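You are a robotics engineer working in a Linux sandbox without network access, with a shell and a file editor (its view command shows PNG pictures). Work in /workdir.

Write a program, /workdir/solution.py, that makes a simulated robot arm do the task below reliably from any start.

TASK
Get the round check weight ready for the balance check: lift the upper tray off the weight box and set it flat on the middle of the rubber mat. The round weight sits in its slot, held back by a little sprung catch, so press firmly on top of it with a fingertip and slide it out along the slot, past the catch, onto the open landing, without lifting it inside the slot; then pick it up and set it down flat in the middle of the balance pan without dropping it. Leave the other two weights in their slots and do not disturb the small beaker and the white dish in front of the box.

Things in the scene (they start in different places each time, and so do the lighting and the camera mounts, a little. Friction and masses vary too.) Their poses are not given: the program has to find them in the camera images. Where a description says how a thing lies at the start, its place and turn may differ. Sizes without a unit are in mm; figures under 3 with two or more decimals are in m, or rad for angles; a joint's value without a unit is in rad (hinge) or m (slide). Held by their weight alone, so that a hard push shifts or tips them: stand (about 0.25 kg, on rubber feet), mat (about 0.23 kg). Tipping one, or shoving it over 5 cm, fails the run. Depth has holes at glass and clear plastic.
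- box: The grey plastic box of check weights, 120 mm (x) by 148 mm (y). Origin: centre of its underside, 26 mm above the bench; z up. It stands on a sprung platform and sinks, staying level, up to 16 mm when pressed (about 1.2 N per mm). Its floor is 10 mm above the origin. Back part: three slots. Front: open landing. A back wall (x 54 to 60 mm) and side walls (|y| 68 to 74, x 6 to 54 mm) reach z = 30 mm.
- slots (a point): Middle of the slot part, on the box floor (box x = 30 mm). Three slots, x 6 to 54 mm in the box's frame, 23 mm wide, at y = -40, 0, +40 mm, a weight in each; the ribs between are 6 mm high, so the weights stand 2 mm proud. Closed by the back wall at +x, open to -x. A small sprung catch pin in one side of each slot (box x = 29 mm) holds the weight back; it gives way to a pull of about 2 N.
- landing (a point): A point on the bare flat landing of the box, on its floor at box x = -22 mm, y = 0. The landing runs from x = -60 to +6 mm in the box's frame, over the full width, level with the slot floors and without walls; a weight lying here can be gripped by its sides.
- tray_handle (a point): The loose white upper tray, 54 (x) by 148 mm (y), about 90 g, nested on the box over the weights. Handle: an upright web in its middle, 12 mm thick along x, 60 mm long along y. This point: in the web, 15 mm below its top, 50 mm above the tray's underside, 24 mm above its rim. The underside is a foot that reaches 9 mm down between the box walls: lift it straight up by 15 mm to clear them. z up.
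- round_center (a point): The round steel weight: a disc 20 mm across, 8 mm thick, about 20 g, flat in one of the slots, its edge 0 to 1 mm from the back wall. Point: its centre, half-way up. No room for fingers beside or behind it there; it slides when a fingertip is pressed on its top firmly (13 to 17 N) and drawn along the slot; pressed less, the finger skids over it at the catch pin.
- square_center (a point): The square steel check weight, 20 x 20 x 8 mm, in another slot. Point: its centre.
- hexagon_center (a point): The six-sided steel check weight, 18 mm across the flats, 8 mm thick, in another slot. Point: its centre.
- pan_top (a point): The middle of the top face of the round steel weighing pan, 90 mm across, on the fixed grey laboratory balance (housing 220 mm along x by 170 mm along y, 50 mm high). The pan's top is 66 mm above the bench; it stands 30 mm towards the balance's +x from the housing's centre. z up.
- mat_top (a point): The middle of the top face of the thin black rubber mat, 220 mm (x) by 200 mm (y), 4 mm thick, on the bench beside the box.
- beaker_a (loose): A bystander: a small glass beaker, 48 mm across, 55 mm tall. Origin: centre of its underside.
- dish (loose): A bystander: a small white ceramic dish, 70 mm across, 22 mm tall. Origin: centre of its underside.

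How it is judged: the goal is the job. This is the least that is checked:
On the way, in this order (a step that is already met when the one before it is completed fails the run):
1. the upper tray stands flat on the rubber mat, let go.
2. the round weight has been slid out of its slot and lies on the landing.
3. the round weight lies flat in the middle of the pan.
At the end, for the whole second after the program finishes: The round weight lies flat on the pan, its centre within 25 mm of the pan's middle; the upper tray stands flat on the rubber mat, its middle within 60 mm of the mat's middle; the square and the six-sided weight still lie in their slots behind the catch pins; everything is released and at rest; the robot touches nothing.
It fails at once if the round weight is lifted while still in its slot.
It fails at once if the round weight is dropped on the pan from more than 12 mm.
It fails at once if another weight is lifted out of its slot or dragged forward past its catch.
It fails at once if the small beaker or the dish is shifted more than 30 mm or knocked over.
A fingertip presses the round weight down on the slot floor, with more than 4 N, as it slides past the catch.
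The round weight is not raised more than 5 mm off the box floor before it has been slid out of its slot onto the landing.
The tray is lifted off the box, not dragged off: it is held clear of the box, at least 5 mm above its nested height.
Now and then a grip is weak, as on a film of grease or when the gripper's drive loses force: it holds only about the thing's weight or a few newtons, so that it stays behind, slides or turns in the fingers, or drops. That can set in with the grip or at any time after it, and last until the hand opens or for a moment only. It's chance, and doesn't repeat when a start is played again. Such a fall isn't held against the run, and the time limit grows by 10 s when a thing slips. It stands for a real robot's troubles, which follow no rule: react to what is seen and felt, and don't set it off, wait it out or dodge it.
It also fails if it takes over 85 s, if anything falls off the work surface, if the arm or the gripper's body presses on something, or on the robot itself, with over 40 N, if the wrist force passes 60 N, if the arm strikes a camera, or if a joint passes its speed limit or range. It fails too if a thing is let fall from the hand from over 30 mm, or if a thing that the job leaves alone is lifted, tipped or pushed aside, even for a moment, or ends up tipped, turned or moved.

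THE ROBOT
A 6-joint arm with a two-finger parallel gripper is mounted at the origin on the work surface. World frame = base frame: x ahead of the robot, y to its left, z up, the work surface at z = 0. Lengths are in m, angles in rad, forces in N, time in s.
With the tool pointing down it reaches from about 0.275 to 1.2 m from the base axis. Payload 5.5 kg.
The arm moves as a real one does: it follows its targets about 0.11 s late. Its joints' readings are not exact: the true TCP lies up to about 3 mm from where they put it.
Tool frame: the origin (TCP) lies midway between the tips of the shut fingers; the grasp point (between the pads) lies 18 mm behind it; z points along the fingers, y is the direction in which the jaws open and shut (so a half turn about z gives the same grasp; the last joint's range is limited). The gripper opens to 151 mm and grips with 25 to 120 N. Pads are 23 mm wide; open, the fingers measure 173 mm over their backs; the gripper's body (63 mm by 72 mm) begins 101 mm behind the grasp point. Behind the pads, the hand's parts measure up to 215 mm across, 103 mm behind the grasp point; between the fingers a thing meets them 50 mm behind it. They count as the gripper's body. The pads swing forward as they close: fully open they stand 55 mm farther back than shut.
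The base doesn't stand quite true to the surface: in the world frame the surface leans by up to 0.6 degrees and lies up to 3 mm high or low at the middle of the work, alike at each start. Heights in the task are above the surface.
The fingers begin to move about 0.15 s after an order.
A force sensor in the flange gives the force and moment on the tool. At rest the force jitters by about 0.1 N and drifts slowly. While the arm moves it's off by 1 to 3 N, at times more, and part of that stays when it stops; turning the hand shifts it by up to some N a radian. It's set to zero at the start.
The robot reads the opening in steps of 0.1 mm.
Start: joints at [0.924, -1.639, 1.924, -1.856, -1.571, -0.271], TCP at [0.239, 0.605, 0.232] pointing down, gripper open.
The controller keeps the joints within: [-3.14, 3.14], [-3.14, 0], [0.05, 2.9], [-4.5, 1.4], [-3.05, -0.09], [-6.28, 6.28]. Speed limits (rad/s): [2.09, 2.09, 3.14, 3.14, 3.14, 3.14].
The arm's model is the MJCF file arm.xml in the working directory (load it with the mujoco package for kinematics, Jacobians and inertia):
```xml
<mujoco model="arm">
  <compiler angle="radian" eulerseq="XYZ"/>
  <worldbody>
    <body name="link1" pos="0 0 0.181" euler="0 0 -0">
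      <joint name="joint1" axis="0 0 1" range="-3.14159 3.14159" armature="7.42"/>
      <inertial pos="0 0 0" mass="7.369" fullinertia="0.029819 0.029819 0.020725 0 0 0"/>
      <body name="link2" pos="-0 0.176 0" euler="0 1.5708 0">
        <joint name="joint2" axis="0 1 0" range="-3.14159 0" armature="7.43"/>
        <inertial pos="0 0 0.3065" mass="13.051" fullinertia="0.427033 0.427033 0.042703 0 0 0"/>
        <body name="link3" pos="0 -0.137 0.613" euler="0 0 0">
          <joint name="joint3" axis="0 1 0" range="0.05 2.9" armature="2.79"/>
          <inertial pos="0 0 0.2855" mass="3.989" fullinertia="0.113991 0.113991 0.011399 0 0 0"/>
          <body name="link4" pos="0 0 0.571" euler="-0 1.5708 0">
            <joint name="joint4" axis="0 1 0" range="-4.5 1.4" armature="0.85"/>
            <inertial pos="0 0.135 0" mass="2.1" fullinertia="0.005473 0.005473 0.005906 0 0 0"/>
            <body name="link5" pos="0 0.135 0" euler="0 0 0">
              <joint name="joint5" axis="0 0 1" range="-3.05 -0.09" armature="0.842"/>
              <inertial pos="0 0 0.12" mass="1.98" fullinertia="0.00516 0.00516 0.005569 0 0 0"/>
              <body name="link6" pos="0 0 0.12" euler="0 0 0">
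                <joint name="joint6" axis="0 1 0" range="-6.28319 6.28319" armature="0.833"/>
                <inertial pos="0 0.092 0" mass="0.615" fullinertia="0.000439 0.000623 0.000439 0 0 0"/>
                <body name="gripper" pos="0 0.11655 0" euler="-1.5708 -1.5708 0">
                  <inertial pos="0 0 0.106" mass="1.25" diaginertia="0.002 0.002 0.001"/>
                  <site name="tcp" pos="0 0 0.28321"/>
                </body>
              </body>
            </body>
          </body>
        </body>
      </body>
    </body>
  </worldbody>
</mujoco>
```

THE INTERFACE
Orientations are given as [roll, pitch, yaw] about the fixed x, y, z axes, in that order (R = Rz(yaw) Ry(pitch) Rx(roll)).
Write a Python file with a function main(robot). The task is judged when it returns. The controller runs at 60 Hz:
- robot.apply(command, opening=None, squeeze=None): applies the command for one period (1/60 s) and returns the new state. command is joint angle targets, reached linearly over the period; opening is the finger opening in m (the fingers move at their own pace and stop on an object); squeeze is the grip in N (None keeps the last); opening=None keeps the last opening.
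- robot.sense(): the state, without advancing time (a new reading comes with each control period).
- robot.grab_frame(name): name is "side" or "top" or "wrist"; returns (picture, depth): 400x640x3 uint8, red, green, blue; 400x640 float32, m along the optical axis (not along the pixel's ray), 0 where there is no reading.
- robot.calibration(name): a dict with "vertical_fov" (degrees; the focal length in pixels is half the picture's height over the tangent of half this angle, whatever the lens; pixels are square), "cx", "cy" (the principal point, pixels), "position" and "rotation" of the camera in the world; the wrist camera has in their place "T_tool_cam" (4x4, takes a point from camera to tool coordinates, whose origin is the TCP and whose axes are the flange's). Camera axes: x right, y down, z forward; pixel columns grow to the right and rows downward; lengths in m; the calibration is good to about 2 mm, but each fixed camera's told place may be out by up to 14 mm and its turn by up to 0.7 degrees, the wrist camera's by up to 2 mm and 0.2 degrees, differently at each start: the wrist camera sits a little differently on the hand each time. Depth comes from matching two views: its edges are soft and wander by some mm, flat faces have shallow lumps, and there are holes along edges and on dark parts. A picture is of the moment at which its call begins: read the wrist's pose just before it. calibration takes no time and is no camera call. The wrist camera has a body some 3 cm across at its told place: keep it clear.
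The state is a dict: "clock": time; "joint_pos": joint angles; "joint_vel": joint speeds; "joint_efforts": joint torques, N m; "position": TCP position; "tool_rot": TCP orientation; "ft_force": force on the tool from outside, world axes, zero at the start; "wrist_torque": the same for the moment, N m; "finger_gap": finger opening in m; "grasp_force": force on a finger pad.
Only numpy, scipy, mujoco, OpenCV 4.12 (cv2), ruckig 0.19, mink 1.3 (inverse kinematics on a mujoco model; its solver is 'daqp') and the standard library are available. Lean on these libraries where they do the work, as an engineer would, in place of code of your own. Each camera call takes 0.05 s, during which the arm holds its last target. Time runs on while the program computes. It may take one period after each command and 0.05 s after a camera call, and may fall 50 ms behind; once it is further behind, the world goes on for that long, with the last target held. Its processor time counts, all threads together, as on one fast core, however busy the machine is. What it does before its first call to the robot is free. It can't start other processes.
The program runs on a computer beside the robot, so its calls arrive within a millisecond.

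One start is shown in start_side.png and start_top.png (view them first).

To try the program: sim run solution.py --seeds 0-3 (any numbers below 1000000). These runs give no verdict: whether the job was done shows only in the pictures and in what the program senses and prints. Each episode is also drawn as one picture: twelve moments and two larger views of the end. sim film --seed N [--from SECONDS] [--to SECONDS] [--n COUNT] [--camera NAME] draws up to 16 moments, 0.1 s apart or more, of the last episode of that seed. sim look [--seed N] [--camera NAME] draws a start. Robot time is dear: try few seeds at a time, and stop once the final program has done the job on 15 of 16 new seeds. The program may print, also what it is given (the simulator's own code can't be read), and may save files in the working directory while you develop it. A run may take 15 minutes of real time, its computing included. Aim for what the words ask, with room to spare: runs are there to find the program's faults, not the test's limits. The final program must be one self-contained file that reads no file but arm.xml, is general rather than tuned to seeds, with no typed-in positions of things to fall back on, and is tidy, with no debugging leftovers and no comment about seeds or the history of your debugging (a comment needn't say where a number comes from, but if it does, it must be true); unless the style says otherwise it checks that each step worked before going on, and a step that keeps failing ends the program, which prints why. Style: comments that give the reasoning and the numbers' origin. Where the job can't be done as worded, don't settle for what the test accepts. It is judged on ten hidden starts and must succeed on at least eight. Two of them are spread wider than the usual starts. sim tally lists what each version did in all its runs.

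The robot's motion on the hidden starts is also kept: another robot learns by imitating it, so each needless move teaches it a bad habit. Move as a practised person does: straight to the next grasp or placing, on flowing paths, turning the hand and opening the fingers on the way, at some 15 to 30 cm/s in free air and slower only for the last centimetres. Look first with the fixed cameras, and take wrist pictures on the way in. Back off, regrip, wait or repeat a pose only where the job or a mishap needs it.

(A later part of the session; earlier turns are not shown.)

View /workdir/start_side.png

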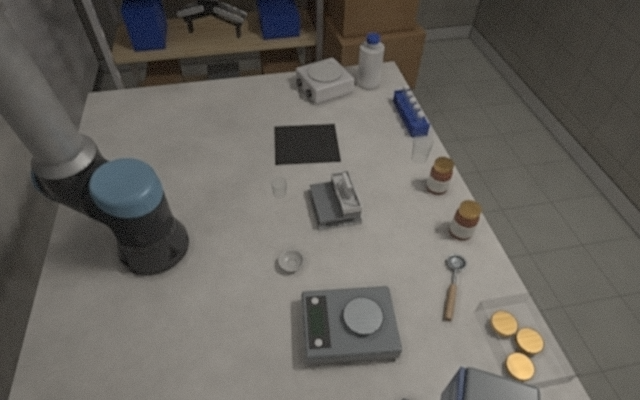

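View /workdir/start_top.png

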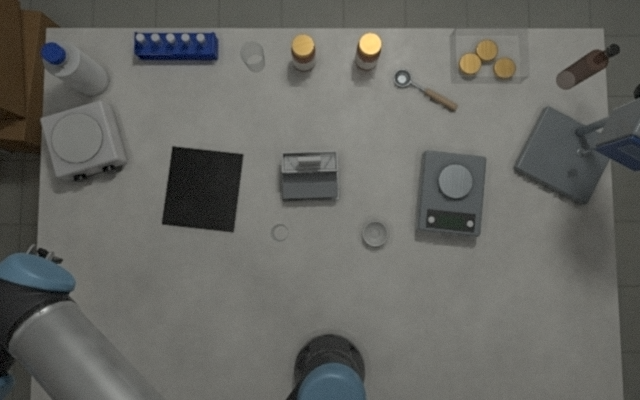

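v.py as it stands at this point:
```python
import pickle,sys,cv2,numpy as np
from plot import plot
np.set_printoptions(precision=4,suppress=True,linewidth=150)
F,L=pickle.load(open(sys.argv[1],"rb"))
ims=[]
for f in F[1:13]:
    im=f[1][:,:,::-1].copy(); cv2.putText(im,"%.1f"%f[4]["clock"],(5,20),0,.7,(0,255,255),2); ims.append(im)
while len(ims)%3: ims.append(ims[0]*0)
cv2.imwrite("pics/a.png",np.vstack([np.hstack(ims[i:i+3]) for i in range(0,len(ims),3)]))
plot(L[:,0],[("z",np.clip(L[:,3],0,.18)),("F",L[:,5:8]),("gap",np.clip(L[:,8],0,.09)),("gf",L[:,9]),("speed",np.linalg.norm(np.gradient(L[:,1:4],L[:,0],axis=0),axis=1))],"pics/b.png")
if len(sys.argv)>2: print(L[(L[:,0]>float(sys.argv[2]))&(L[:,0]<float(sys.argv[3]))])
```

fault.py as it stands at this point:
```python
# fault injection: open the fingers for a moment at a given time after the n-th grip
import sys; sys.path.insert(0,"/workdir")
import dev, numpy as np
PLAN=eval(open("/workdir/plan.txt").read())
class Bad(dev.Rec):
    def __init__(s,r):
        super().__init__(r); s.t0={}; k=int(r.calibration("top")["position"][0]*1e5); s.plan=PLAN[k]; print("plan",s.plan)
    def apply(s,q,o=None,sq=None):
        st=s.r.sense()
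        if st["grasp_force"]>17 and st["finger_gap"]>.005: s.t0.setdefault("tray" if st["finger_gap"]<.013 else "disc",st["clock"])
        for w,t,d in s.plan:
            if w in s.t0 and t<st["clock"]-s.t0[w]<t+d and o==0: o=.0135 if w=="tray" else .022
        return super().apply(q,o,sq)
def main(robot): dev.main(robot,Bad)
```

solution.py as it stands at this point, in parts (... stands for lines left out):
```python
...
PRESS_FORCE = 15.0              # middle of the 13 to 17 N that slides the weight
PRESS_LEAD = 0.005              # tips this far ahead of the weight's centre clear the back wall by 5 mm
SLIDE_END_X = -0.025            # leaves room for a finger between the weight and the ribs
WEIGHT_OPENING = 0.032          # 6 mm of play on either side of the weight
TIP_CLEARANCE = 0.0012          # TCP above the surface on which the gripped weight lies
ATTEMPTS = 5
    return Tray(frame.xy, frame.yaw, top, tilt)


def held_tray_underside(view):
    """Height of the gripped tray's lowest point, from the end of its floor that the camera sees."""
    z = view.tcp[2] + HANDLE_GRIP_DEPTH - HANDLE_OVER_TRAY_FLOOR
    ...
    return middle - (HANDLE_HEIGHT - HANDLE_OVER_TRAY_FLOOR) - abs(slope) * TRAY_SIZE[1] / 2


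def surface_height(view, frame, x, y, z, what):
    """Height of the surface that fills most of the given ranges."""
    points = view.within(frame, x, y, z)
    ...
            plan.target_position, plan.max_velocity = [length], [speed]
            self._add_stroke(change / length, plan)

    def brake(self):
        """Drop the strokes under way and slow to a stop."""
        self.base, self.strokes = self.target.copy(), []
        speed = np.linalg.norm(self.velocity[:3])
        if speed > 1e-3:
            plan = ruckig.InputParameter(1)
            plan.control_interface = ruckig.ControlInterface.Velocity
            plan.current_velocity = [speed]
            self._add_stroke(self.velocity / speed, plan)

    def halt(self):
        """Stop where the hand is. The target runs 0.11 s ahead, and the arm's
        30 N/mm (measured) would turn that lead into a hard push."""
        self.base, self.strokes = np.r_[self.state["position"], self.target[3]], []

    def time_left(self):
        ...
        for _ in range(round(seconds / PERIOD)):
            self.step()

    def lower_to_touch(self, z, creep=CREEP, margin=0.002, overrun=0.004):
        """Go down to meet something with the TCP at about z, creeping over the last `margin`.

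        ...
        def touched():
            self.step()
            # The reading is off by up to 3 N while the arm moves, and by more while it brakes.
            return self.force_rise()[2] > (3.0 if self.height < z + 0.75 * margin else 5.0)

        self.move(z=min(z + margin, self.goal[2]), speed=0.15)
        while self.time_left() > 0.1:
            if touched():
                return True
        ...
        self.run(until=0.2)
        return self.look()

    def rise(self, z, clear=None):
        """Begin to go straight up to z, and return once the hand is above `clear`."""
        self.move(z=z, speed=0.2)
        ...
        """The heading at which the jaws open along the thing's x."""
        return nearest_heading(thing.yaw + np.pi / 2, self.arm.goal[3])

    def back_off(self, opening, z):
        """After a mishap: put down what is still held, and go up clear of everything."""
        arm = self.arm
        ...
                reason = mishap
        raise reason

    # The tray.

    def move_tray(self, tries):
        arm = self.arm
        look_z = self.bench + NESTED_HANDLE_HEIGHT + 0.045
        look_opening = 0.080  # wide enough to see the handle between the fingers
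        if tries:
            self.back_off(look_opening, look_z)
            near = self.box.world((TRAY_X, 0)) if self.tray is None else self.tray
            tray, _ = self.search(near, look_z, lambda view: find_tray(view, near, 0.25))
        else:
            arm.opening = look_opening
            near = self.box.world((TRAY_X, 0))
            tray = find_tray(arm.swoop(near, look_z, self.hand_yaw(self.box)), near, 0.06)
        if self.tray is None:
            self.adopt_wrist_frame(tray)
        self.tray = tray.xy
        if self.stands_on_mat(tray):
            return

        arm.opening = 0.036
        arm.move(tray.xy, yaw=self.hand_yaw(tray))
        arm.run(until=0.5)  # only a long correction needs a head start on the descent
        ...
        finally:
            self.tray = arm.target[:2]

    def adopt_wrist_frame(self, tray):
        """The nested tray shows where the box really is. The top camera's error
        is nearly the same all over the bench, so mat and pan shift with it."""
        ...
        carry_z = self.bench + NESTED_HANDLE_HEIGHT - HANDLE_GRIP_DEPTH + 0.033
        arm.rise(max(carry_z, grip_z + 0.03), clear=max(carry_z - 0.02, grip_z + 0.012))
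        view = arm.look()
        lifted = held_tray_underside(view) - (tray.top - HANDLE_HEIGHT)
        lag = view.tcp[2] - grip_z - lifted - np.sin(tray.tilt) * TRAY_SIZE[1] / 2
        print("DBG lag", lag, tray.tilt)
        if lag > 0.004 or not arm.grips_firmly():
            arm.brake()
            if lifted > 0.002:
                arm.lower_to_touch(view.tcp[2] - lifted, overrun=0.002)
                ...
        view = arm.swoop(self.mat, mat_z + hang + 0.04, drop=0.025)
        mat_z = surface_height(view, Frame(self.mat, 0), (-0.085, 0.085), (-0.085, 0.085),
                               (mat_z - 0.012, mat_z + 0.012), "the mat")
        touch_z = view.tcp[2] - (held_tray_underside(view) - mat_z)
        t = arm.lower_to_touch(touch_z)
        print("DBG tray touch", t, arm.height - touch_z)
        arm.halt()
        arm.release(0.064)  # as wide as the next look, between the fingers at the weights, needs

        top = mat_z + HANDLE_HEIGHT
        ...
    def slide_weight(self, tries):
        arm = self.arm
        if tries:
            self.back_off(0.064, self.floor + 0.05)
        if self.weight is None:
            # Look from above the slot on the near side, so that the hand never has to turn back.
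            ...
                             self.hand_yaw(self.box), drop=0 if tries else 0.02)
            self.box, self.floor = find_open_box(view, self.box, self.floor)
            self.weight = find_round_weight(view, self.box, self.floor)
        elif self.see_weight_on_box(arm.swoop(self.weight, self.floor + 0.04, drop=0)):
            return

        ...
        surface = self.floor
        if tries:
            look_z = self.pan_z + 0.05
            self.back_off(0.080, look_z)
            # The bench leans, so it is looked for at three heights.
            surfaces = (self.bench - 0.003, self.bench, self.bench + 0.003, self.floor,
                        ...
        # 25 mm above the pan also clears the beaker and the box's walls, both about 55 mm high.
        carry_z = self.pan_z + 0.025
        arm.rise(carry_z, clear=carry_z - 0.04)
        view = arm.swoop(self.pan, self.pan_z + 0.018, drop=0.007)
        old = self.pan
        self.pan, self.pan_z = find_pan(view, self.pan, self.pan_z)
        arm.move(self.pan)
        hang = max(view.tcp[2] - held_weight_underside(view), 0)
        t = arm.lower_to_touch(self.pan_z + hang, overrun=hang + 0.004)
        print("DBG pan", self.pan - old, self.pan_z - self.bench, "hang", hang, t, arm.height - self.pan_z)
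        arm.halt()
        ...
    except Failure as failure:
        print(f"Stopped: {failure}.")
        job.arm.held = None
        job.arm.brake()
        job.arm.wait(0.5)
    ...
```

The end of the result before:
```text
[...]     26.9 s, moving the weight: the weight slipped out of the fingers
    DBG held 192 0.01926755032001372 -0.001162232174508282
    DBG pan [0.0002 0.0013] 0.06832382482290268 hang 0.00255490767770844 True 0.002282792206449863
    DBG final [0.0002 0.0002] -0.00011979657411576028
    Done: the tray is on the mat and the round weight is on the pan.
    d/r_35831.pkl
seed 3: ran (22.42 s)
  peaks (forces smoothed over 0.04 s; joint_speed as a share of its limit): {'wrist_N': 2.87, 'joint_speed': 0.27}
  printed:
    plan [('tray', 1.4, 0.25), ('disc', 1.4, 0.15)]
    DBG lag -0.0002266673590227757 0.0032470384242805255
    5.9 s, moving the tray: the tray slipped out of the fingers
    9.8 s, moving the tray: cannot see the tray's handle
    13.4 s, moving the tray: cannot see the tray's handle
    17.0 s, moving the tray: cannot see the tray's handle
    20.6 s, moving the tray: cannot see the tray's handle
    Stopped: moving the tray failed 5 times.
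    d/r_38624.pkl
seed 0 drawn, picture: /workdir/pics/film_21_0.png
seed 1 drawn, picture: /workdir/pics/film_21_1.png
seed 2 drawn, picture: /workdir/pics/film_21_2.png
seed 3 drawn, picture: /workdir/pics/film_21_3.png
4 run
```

View /workdir/pics/film_21_3.png

```bash
cd /workdir; python v.py d/r_35349.pkl; cp pics/a.png pics/a1.png; cp pics/b.png pics/b1.png; python v.py d/r_35831.pkl
```

View /workdir/pics/b1.png

View /workdir/pics/a.png

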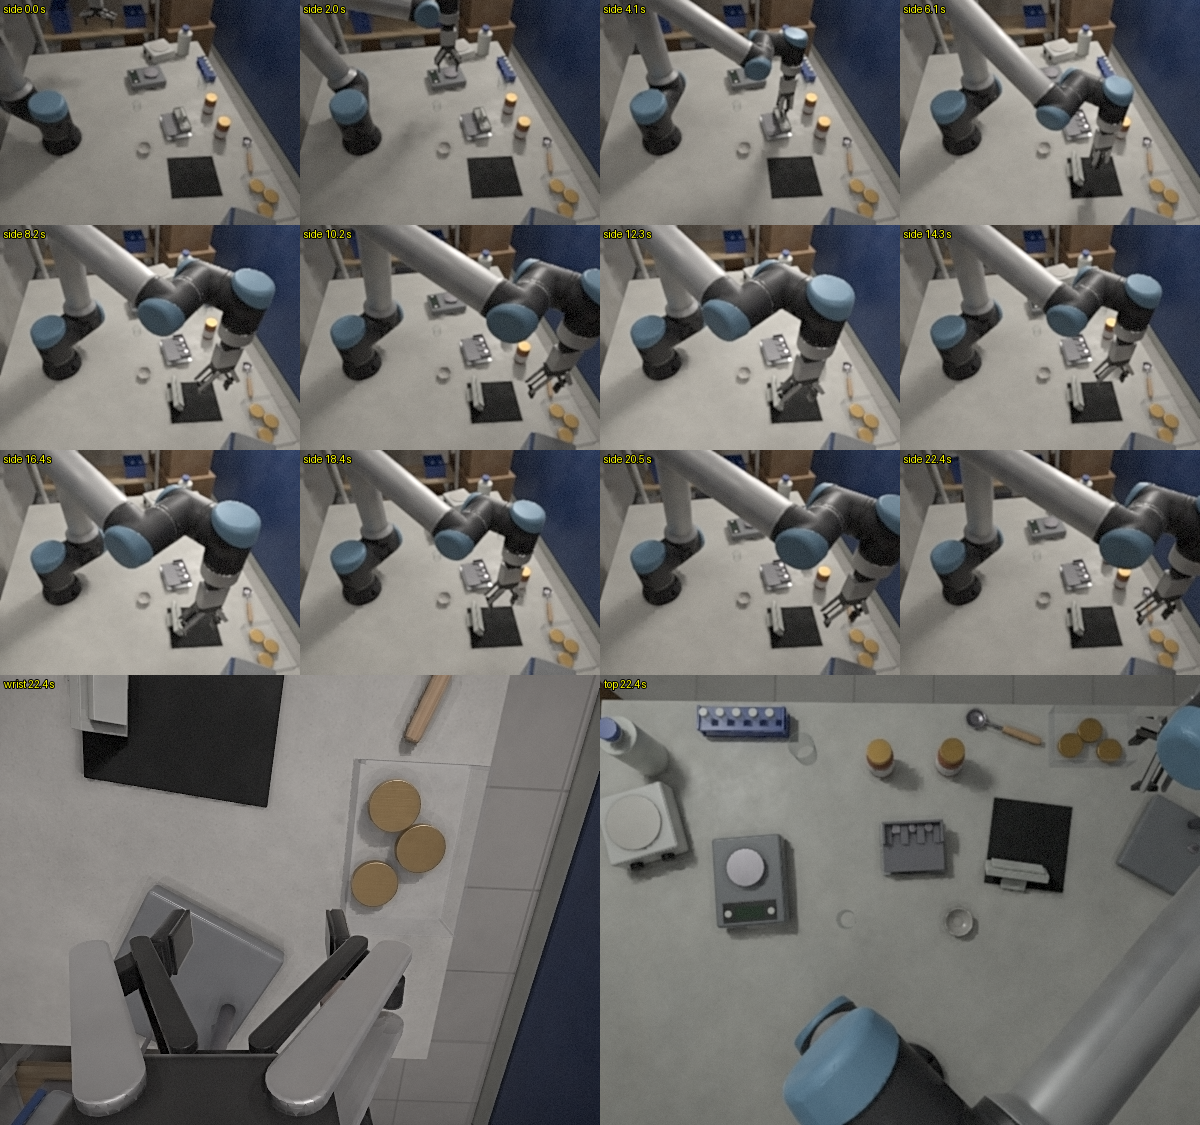

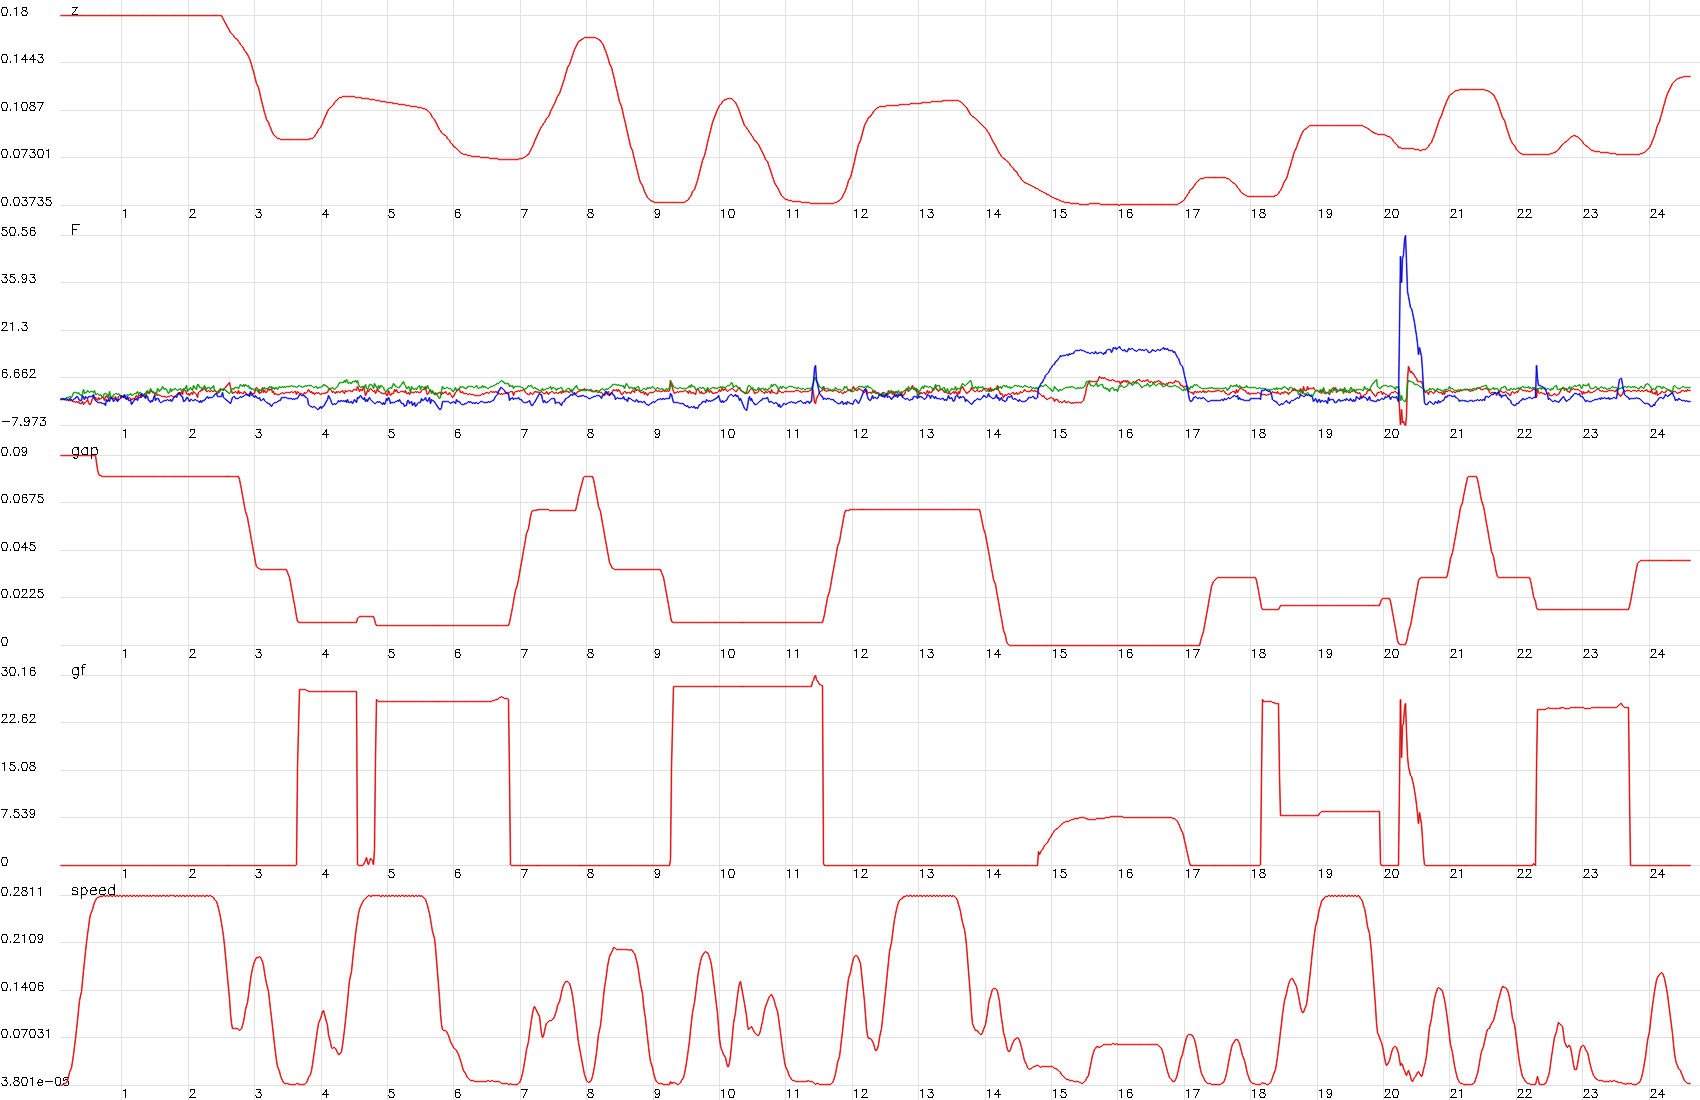

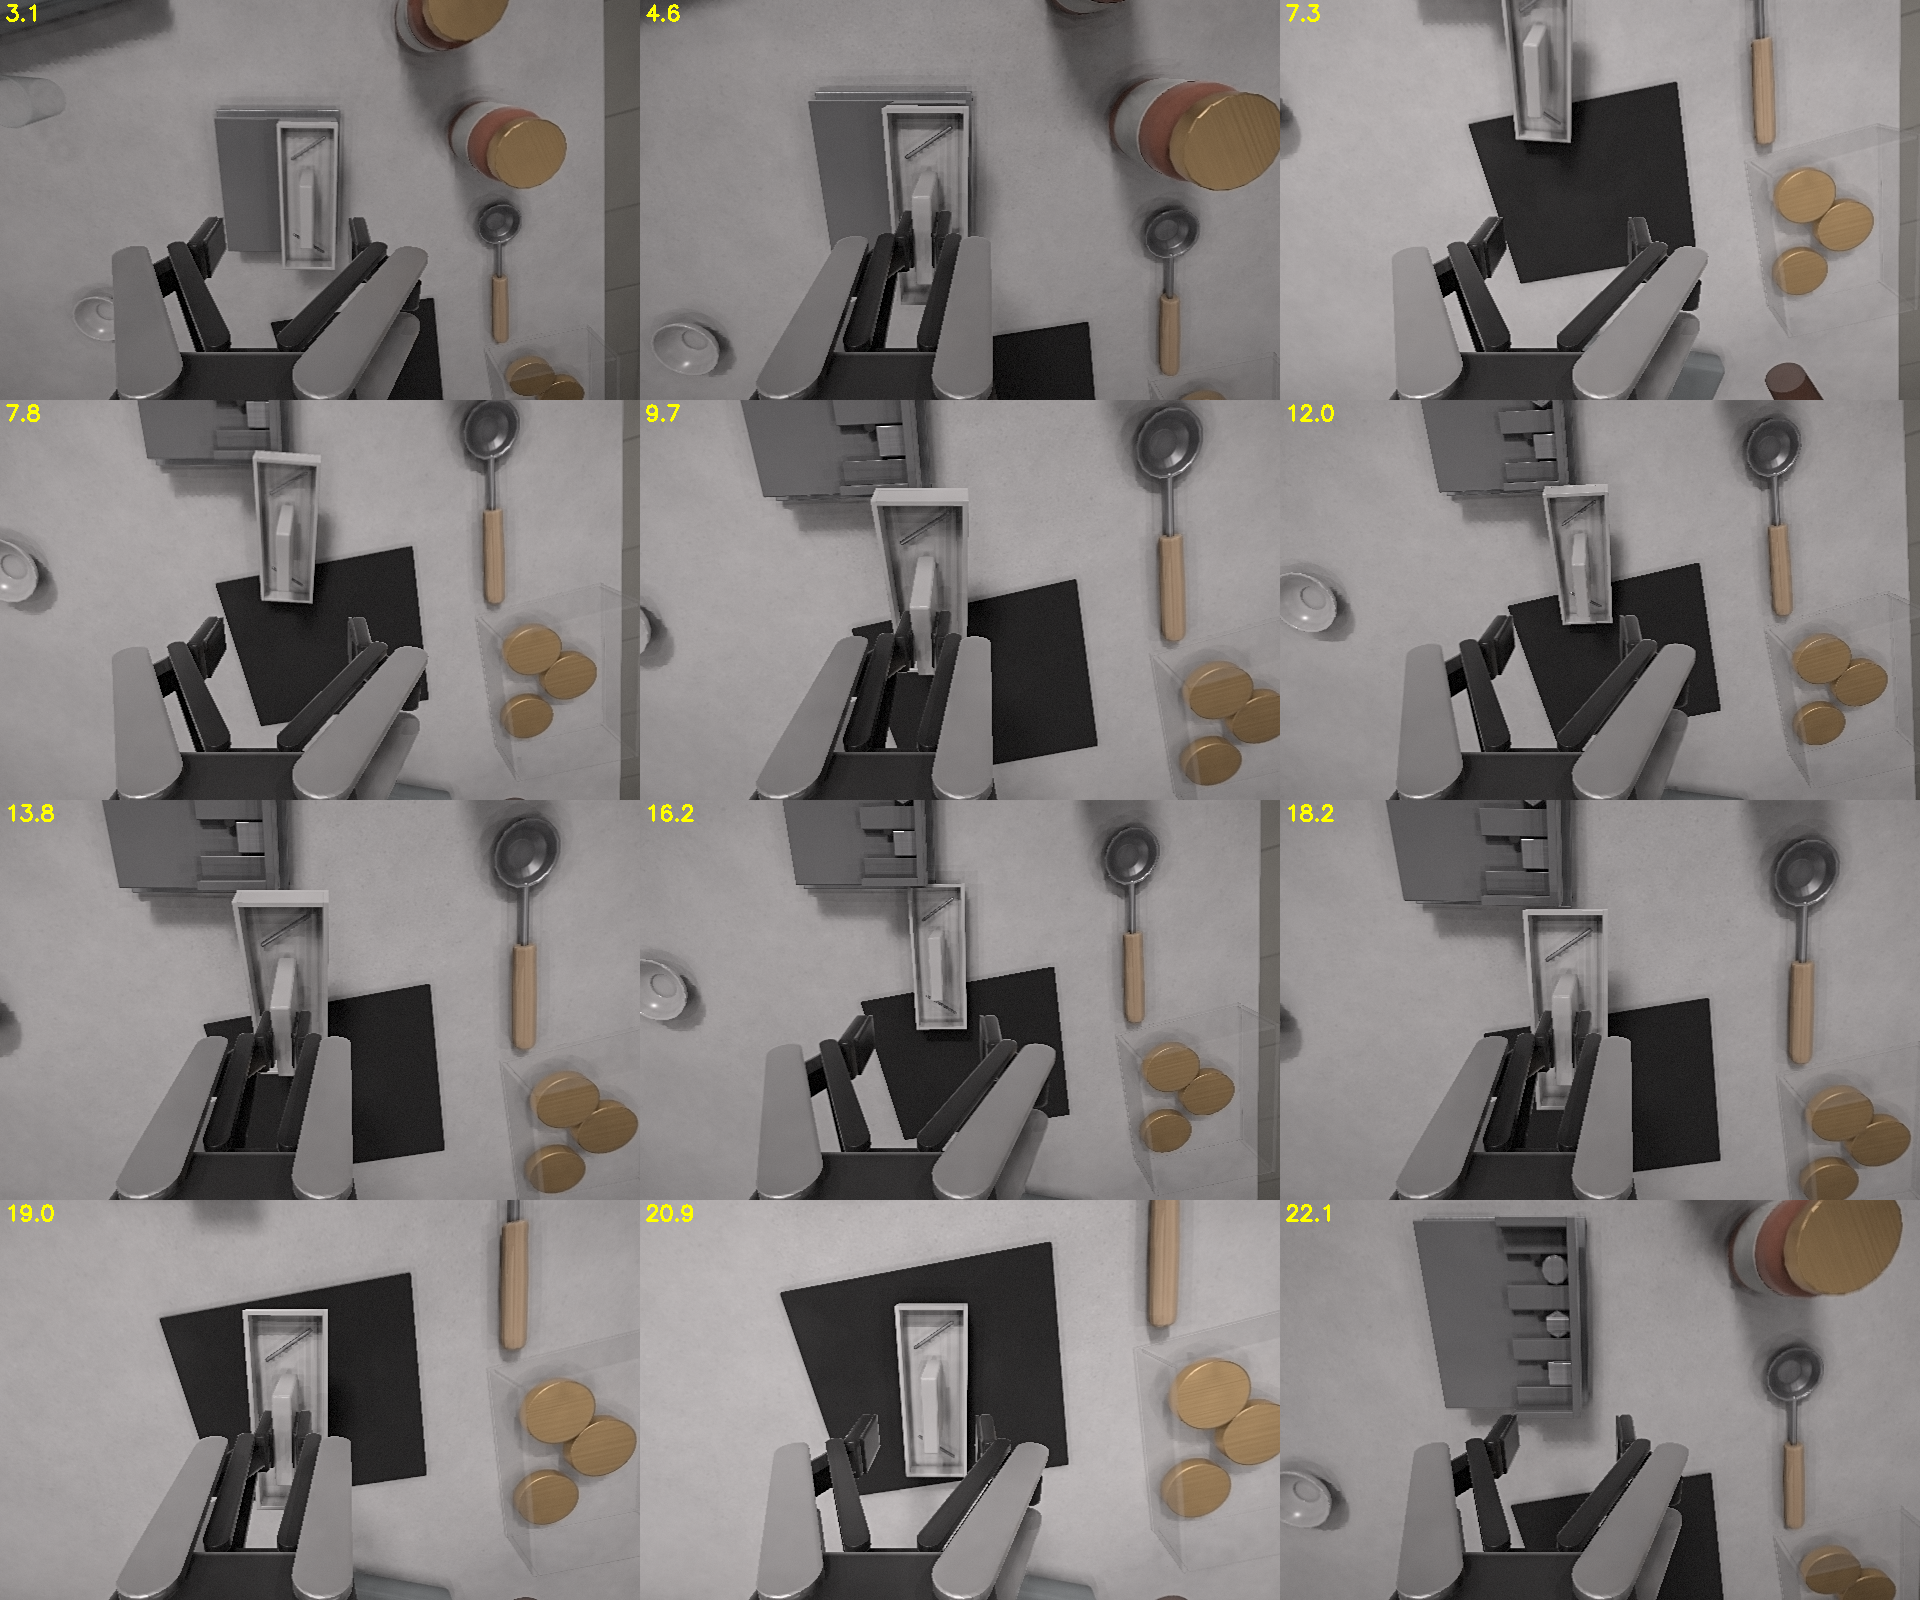

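```bash
cd /workdir; python - <<'E'
s=open("solution.py").read()
def R(a,b):
    global s
    assert s.count(a)==1,(s.count(a),a)
    s=s.replace(a,b)
def B(a,b,new):
    global s
    i=s.index(a); j=s.index(b,i); s=s[:i]+new+s[j:]
B("def held_tray_underside","def surface_height",'''def find_toppled_tray(view, near, reach, bench):
    """The tray lying on a long side, seen as a ridge of its length; yaw points to the handle's side."""
    height = view.z - bench
    ridges = []
    for patch in view.patches(view.valid & (height > 0.036) & (height < 0.066), 500):
        frame, (width, length) = rectangle(patch)
        if width < 0.042 and distance(frame.xy, near) < reach:
            ridges.append((abs(length - TRAY_SIZE[1]), (frame, float(np.percentile(patch[:, 2], 95)))))
    frame, top = best(ridges, 0.015, "the tray")
    # The handle is the only part that sticks out in the middle and not at the ends.
    low = view.valid & (height > 0.011) & (height < 0.04)
    across, along = frame.local(view.points[low]).T
    beside = abs(across) < 0.055
    middle = across[beside & (abs(along) < 0.025)]
    ends = across[beside & (abs(abs(along) - 0.055) < 0.012)]
    if min(len(middle), len(ends)) < 30:
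        raise Mishap("cannot see how the tray lies")
    to_handle = np.percentile(middle, (3, 97)).sum() - np.percentile(ends, (3, 97)).sum()
    return Tray(frame.xy, frame.yaw + (0 if to_handle > 0 else np.pi), top, np.pi / 2)


def held_tray(view):
    """Height of the middle of the gripped tray's underside, and how much lower its
    low end hangs; both from the end of its floor that the camera sees."""
    z = view.tcp[2] + HANDLE_GRIP_DEPTH - HANDLE_OVER_TRAY_FLOOR
    floor = view.within(view.hand, (0.036, 0.064), (-0.016, 0.016), (z - 0.045, z + 0.03))
    if len(floor) < 200:
        raise Mishap("the tray is not in the hand")
    slope, _, middle = fit_plane(np.c_[view.hand.local(floor), floor[:, 2]], (0.008, 0.003, 0.0012))
    if abs(slope) < 0.04:  # within what lumps in the depth make of a level floor
        slope, middle = 0, np.median(floor[:, 2])
    return middle - (HANDLE_HEIGHT - HANDLE_OVER_TRAY_FLOOR), abs(slope) * TRAY_SIZE[1] / 2


''')
B("    def brake(self)","    def halt",'''    def brake(self):
        """Drop the strokes under way and slow to a stop. A descent ends at once,
        because something may lie just below."""
        self.base, self.strokes = self.target.copy(), []
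        if self.velocity[2] < 0:
            self.base[2], self.velocity[2] = self.height, 0
        speed = np.linalg.norm(self.velocity[:3])
        if speed > 1e-3:
            plan = ruckig.InputParameter(1)
            plan.control_interface = ruckig.ControlInterface.Velocity
            plan.current_velocity = [speed]
            self._add_stroke(self.velocity / speed, plan)

''')
R("def lower_to_touch(self, z, creep=CREEP, margin=0.002, overrun=0.004):","def lower_to_touch(self, z, speed=0.15, creep=CREEP, margin=0.002, overrun=0.004, force=3.0):")
R("(3.0 if self.height < z + 0.75 * margin else 5.0)","force + (2 if self.height > z + 0.75 * margin else 0)")
R("self.goal[2]), speed=0.15)\n        while","self.goal[2]), speed=speed)\n        while")
R('''    def rise(self''','''    def hover(self, xy, z, opening):
        """Go to a place and take a wrist picture there, once the fingers are open."""
        self.opening = opening
        self.move(xy, z)
        self.run()
        self.await_gap(opening - 0.01, np.inf)
        return self.look()

    def rise(self''')
B("    def back_off","    # The tray.",'''    def back_off(self, z):
        """After a mishap: put down what is still held, and go up clear of everything."""
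        arm = self.arm
        if arm.held:
            arm.lower_to_touch(self.bench, creep=2 * CREEP, margin=np.inf)
            arm.halt()
        arm.release(max(WEIGHT_OPENING, arm.state["finger_gap"]))  # no wider while down among things
        arm.rise(max(z, arm.goal[2]), clear=z - 0.03)

    def search(self, near, z, find):
        """Look for a lost thing from the height z. Returns what `find` makes of
        the last picture, and that picture."""
        arm = self.arm
        view = arm.hover(near, z, LOOK_OPENING)
        try:
            thing = find(view)
            if distance(thing.xy, near) < 0.04:
                return thing, view
        except Mishap:
            # Higher up and wide open, the hand hides next to nothing.
            arm.rise(z + 0.10, clear=z + 0.05)
            thing = find(arm.hover(near, z + 0.10, 0.15))
        # Seen from afar, and perhaps still moving: look again from above it.
        arm.opening = LOOK_OPENING
        arm.move(thing.xy)
        arm.run(until=0.4)
        view = arm.hover(thing.xy, z, LOOK_OPENING)
        return find(view), view

''')
R("WEIGHT_OPENING = 0.032 ","LOOK_OPENING = 0.080            # wide enough to see past the fingers at what is below them\nWEIGHT_OPENING = 0.032 ")
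B("        look_opening = 0.080","        self.tray = tray.xy",'''        near = self.box.world((TRAY_X, 0)) if self.tray is None else self.tray
        if tries:
            self.back_off(look_z)
            tray, _ = self.search(near, look_z, lambda view: self.find_lost_tray(view, near))
            if tray.tilt > np.radians(60):
                self.right_tray(tray)
                raise Mishap("the tray lay on its side and had to be rolled back")
        else:
            arm.opening = LOOK_OPENING
            tray = find_tray(arm.swoop(near, look_z, self.hand_yaw(self.box)), near, 0.06)
        if self.tray is None:
            self.adopt_wrist_frame(tray)
''')
R('''    def adopt_wrist_frame''','''    def find_lost_tray(self, view, near):
        try:
            return find_tray(view, near, 0.25)
        except Mishap:
            return find_toppled_tray(view, near, 0.25, self.bench)

    def right_tray(self, tray):
        """Roll the toppled tray on to its foot by pushing its upper edge away from the handle's side."""
        arm = self.arm
        frame = Frame(tray.xy, tray.yaw)
        # 50 mm from the middle the handle swings up past the fingers; take the end farther from the box.
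        along = -0.05 * np.sign(frame.local(self.box.xy)[1])
        arm.opening = 0.0
        arm.move(frame.world((0.04, along)), yaw=self.hand_yaw(tray))
        arm.run(until=0.3)
        arm.move(z=tray.top - 0.012, speed=0.15)
        arm.run(until=0.1)
        arm.move(frame.world((-0.045, along)), speed=0.06)
        arm.run()
        arm.rise(tray.top + 0.04, clear=tray.top + 0.025)
        self.tray = frame.world((-0.06, 0))

    def adopt_wrist_frame''')
B("        lifted = held_tray_underside","            arm.brake()",'''        lifted = held_tray(view)[0] - (tray.top - HANDLE_HEIGHT)
        lag = view.tcp[2] - grip_z - lifted
        print("DBG lag", lag, tray.tilt)
        if lag > 0.004 + 0.03 * tray.tilt or not arm.grips_firmly():  # a leaning tray is measured less well
''')
B("        touch_z = view.tcp[2] - (held","        arm.release(0.064)",'''        underside, droop = held_tray(view)
        flat_z = view.tcp[2] - (underside - mat_z)
        t = arm.lower_to_touch(flat_z + droop)
        if droop > 0.004:
            # It hangs askew. Pressing on turns it flat between the pads, where letting go would drop one end.
            arm.halt()
            arm.lower_to_touch(flat_z, creep=2 * CREEP, margin=np.inf, force=15.0)
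        print("DBG tray touch", t, arm.height - flat_z, droop)
        arm.halt()
''')
R("            self.back_off(0.064, self.floor + 0.05)","            self.back_off(self.floor + 0.05)\n            arm.opening = SLOT_LOOK_OPENING\n            arm.await_gap(SLOT_LOOK_OPENING - 0.01, np.inf)")
R("arm.release(0.064)  # as wide as the next look, between the fingers at the weights, needs","arm.release(SLOT_LOOK_OPENING)")
R("WEIGHT_OPENING = 0.032 ","SLOT_LOOK_OPENING = 0.064       # shows all three weights between the fingers\nWEIGHT_OPENING = 0.032 ")
R("arm.swoop(self.weight, self.floor + 0.04, drop=0)","arm.hover(self.weight, self.floor + 0.05, SLOT_LOOK_OPENING)")
R("self.back_off(0.080, look_z)","self.back_off(look_z)")
R("t = arm.lower_to_touch(self.pan_z + hang, overrun","# Slowly: should the weight slip now, the fingers would shut above it and land on it.\n        t = arm.lower_to_touch(self.pan_z + hang, speed=0.03, overrun")
R("view = arm.swoop(self.pan, self.pan_z + 0.018, drop=0.007)","view = arm.swoop(self.pan, self.pan_z + 0.016, drop=0.009)")
open("solution.py","w").write(s)
E
cat > t4.py <<'E'
from solution import *
import pickle
F,L=pickle.load(open("d/r_38624.pkl","rb"))
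for f in F[1:9]:
    v=View(*f[1:])
    try: print(f[4]["clock"],v.tcp,find_toppled_tray(v,v.tcp,.4,.005))
    except Mishap as e: print(f[4]["clock"],e)
E
python t4.py
echo '{35349:[("tray",1.3,.25),("disc",1.75,.04)],35831:[("tray",1.0,.25),("disc",1.3,.15)],38624:[("tray",1.4,.25),("disc",1.0,.15)]}' > plan.txt
sim run fault.py --seeds 1-3
```

```text
2.9333 cannot see the tray
4.4333 cannot see the tray
5.8 cannot see the tray
7.2167 [ 0.59251848 -0.30468198  0.16181962] Tray(xy=array([ 0.51604331, -0.27099484]), yaw=np.float64(2.9987546743136657), top=0.05999574810266495, tilt=1.5707963267948966)
8.0 cannot see the tray
8.7333 cannot see the tray
9.7667 cannot see the tray
10.8167 [ 0.60548277 -0.3185347   0.17386087] Tray(xy=array([ 0.51684314, -0.26978883]), yaw=np.float64(2.9978177742421757), top=0.059850841760635376, tilt=1.5707963267948966)
seed 1: ran (23.18 s)
  peaks (forces smoothed over 0.04 s; joint_speed as a share of its limit): {'wrist_N': 15.48, 'joint_speed': 0.25}
  printed:
    plan [('tray', 1.3, 0.25), ('disc', 1.75, 0.04)]
    DBG lag 0.002879714091367183 0.0059297635304190535
    5.4 s, moving the tray: the tray slipped out of the fingers
    DBG lag 0.0017076389089908939 0.03274938295693915
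    DBG tray touch True -0.0018030688893545394 0.0
    DBG placed [-0.0019  0.    ] -0.00048758653923869355 0.0029607260437156347
    DBG [{'round': 0.41, 'square': 0.75, 'hexagon': 0.35}, {'round': 0.72, 'square': 0.51, 'hexagon': 0.57}, {'round': 0.5, 'square': 0.51, 'hexagon': 0.72}] [1.6377 2.1844 1.8164]
    DBG weight touch -0.001215156327785745 [ 0.0443 -0.0004] 0.035459585756063464
    DBG slid [-0.0235 -0.    ] 0.035459585756063464
    DBG held 186 0.0019488808533699167 2.982586956300215e-05
    DBG pan [ 0.0011 -0.0036] 0.06743951541185379 hang 0.001189662938970687 True 0.0038026296884850763
    DBG final [-0.0014 -0.0009] -5.393344163895364e-05
    Done: the tray is on the mat and the round weight is on the pan.
    d/r_35349.pkl
seed 2: ran (26.67 s)
  peaks (forces smoothed over 0.04 s; joint_speed as a share of its limit): {'wrist_N': 17.94, 'joint_speed': 0.26}
  printed:
    plan [('tray', 1.0, 0.25), ('disc', 1.3, 0.15)]
    DBG lag 3.183415524016242e-05 0.005766751353315518
    5.7 s, moving the tray: the tray slipped out of the fingers
    DBG lag 0.004862922188896321 0.34241480185323847
    DBG tray touch False 0.01362630950335765 0.02677917256233002
    DBG placed [0.0094 0.0201] -0.00018232600763440354 0.005577305219333751
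    DBG [{'round': 0.36, 'square': 0.61, 'hexagon': 0.33}, {'round': 0.49, 'square': 0.44, 'hexagon': 0.6}, {'round': 0.59, 'square': 0.44, 'hexagon': 0.43}] [1.3968 1.5337 1.7974]
    DBG weight touch -0.00025230794604787915 [0.0431 0.0408] 0.03569728535413742
    DBG slid [-0.0247  0.0404] 0.03569728535413742
    DBG held 70 0.04118840554787629 -0.011721246468109861
    20.8 s, moving the weight: the weight slipped out of the fingers
    DBG held 191 0.036358174894170814 -0.0012341483380515772
    DBG pan [-0.0005 -0.0001] 0.06837322217226029 hang 0.002797730086993286 True 0.0023282666495168663
    DBG final [0.0006 0.0001] -3.690141439438577e-05
    Done: the tray is on the mat and the round weight is on the pan.
    d/r_35831.pkl
seed 3: ran (32.12 s)
  peaks (forces smoothed over 0.04 s; joint_speed as a share of its limit): {'wrist_N': 15.98, 'joint_speed': 0.27}
  printed:
    plan [('tray', 1.4, 0.25), ('disc', 1.0, 0.15)]
    DBG lag 1.3613062150363842e-05 0.0032470384242805255
    5.9 s, moving the tray: the tray slipped out of the fingers
    11.5 s, moving the tray: the tray lay on its side and had to be rolled back
    DBG lag 1.5022447024420904e-05 0.0026875882225715487
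    DBG tray touch True 5.7104185951908915e-05 0.0
    DBG placed [-0.0005  0.001 ] -1.0494664311411217e-05 0.005435517748976823
    DBG [{'round': 0.61, 'square': 0.52, 'hexagon': 0.46}, {'round': 0.46, 'square': 0.5, 'hexagon': 0.6}, {'round': 0.39, 'square': 0.72, 'hexagon': 0.33}] [1.9384 1.6439 1.5112]
    DBG weight touch -0.0017454677107470382 [ 0.0439 -0.0404] 0.035811424523592
    DBG slid [-0.023  -0.0413] 0.03550611221790314
    24.0 s, moving the weight: the weight slipped out of the fingers
    DBG held 203 0.026791362212360142 0.0006325710452355637
    DBG pan [0.0002 0.0023] 0.06937168192863465 hang 0.0008353425768880401 True 0.000936602154423094
    DBG final [0.     0.0006] 0.00018895548582076316
    Done: the tray is on the mat and the round weight is on the pan.
    d/r_38624.pkl
seed 1 drawn, picture: /workdir/pics/film_24_1.png
seed 2 drawn, picture: /workdir/pics/film_24_2.png
seed 3 drawn, picture: /workdir/pics/film_24_3.png
3 run
```

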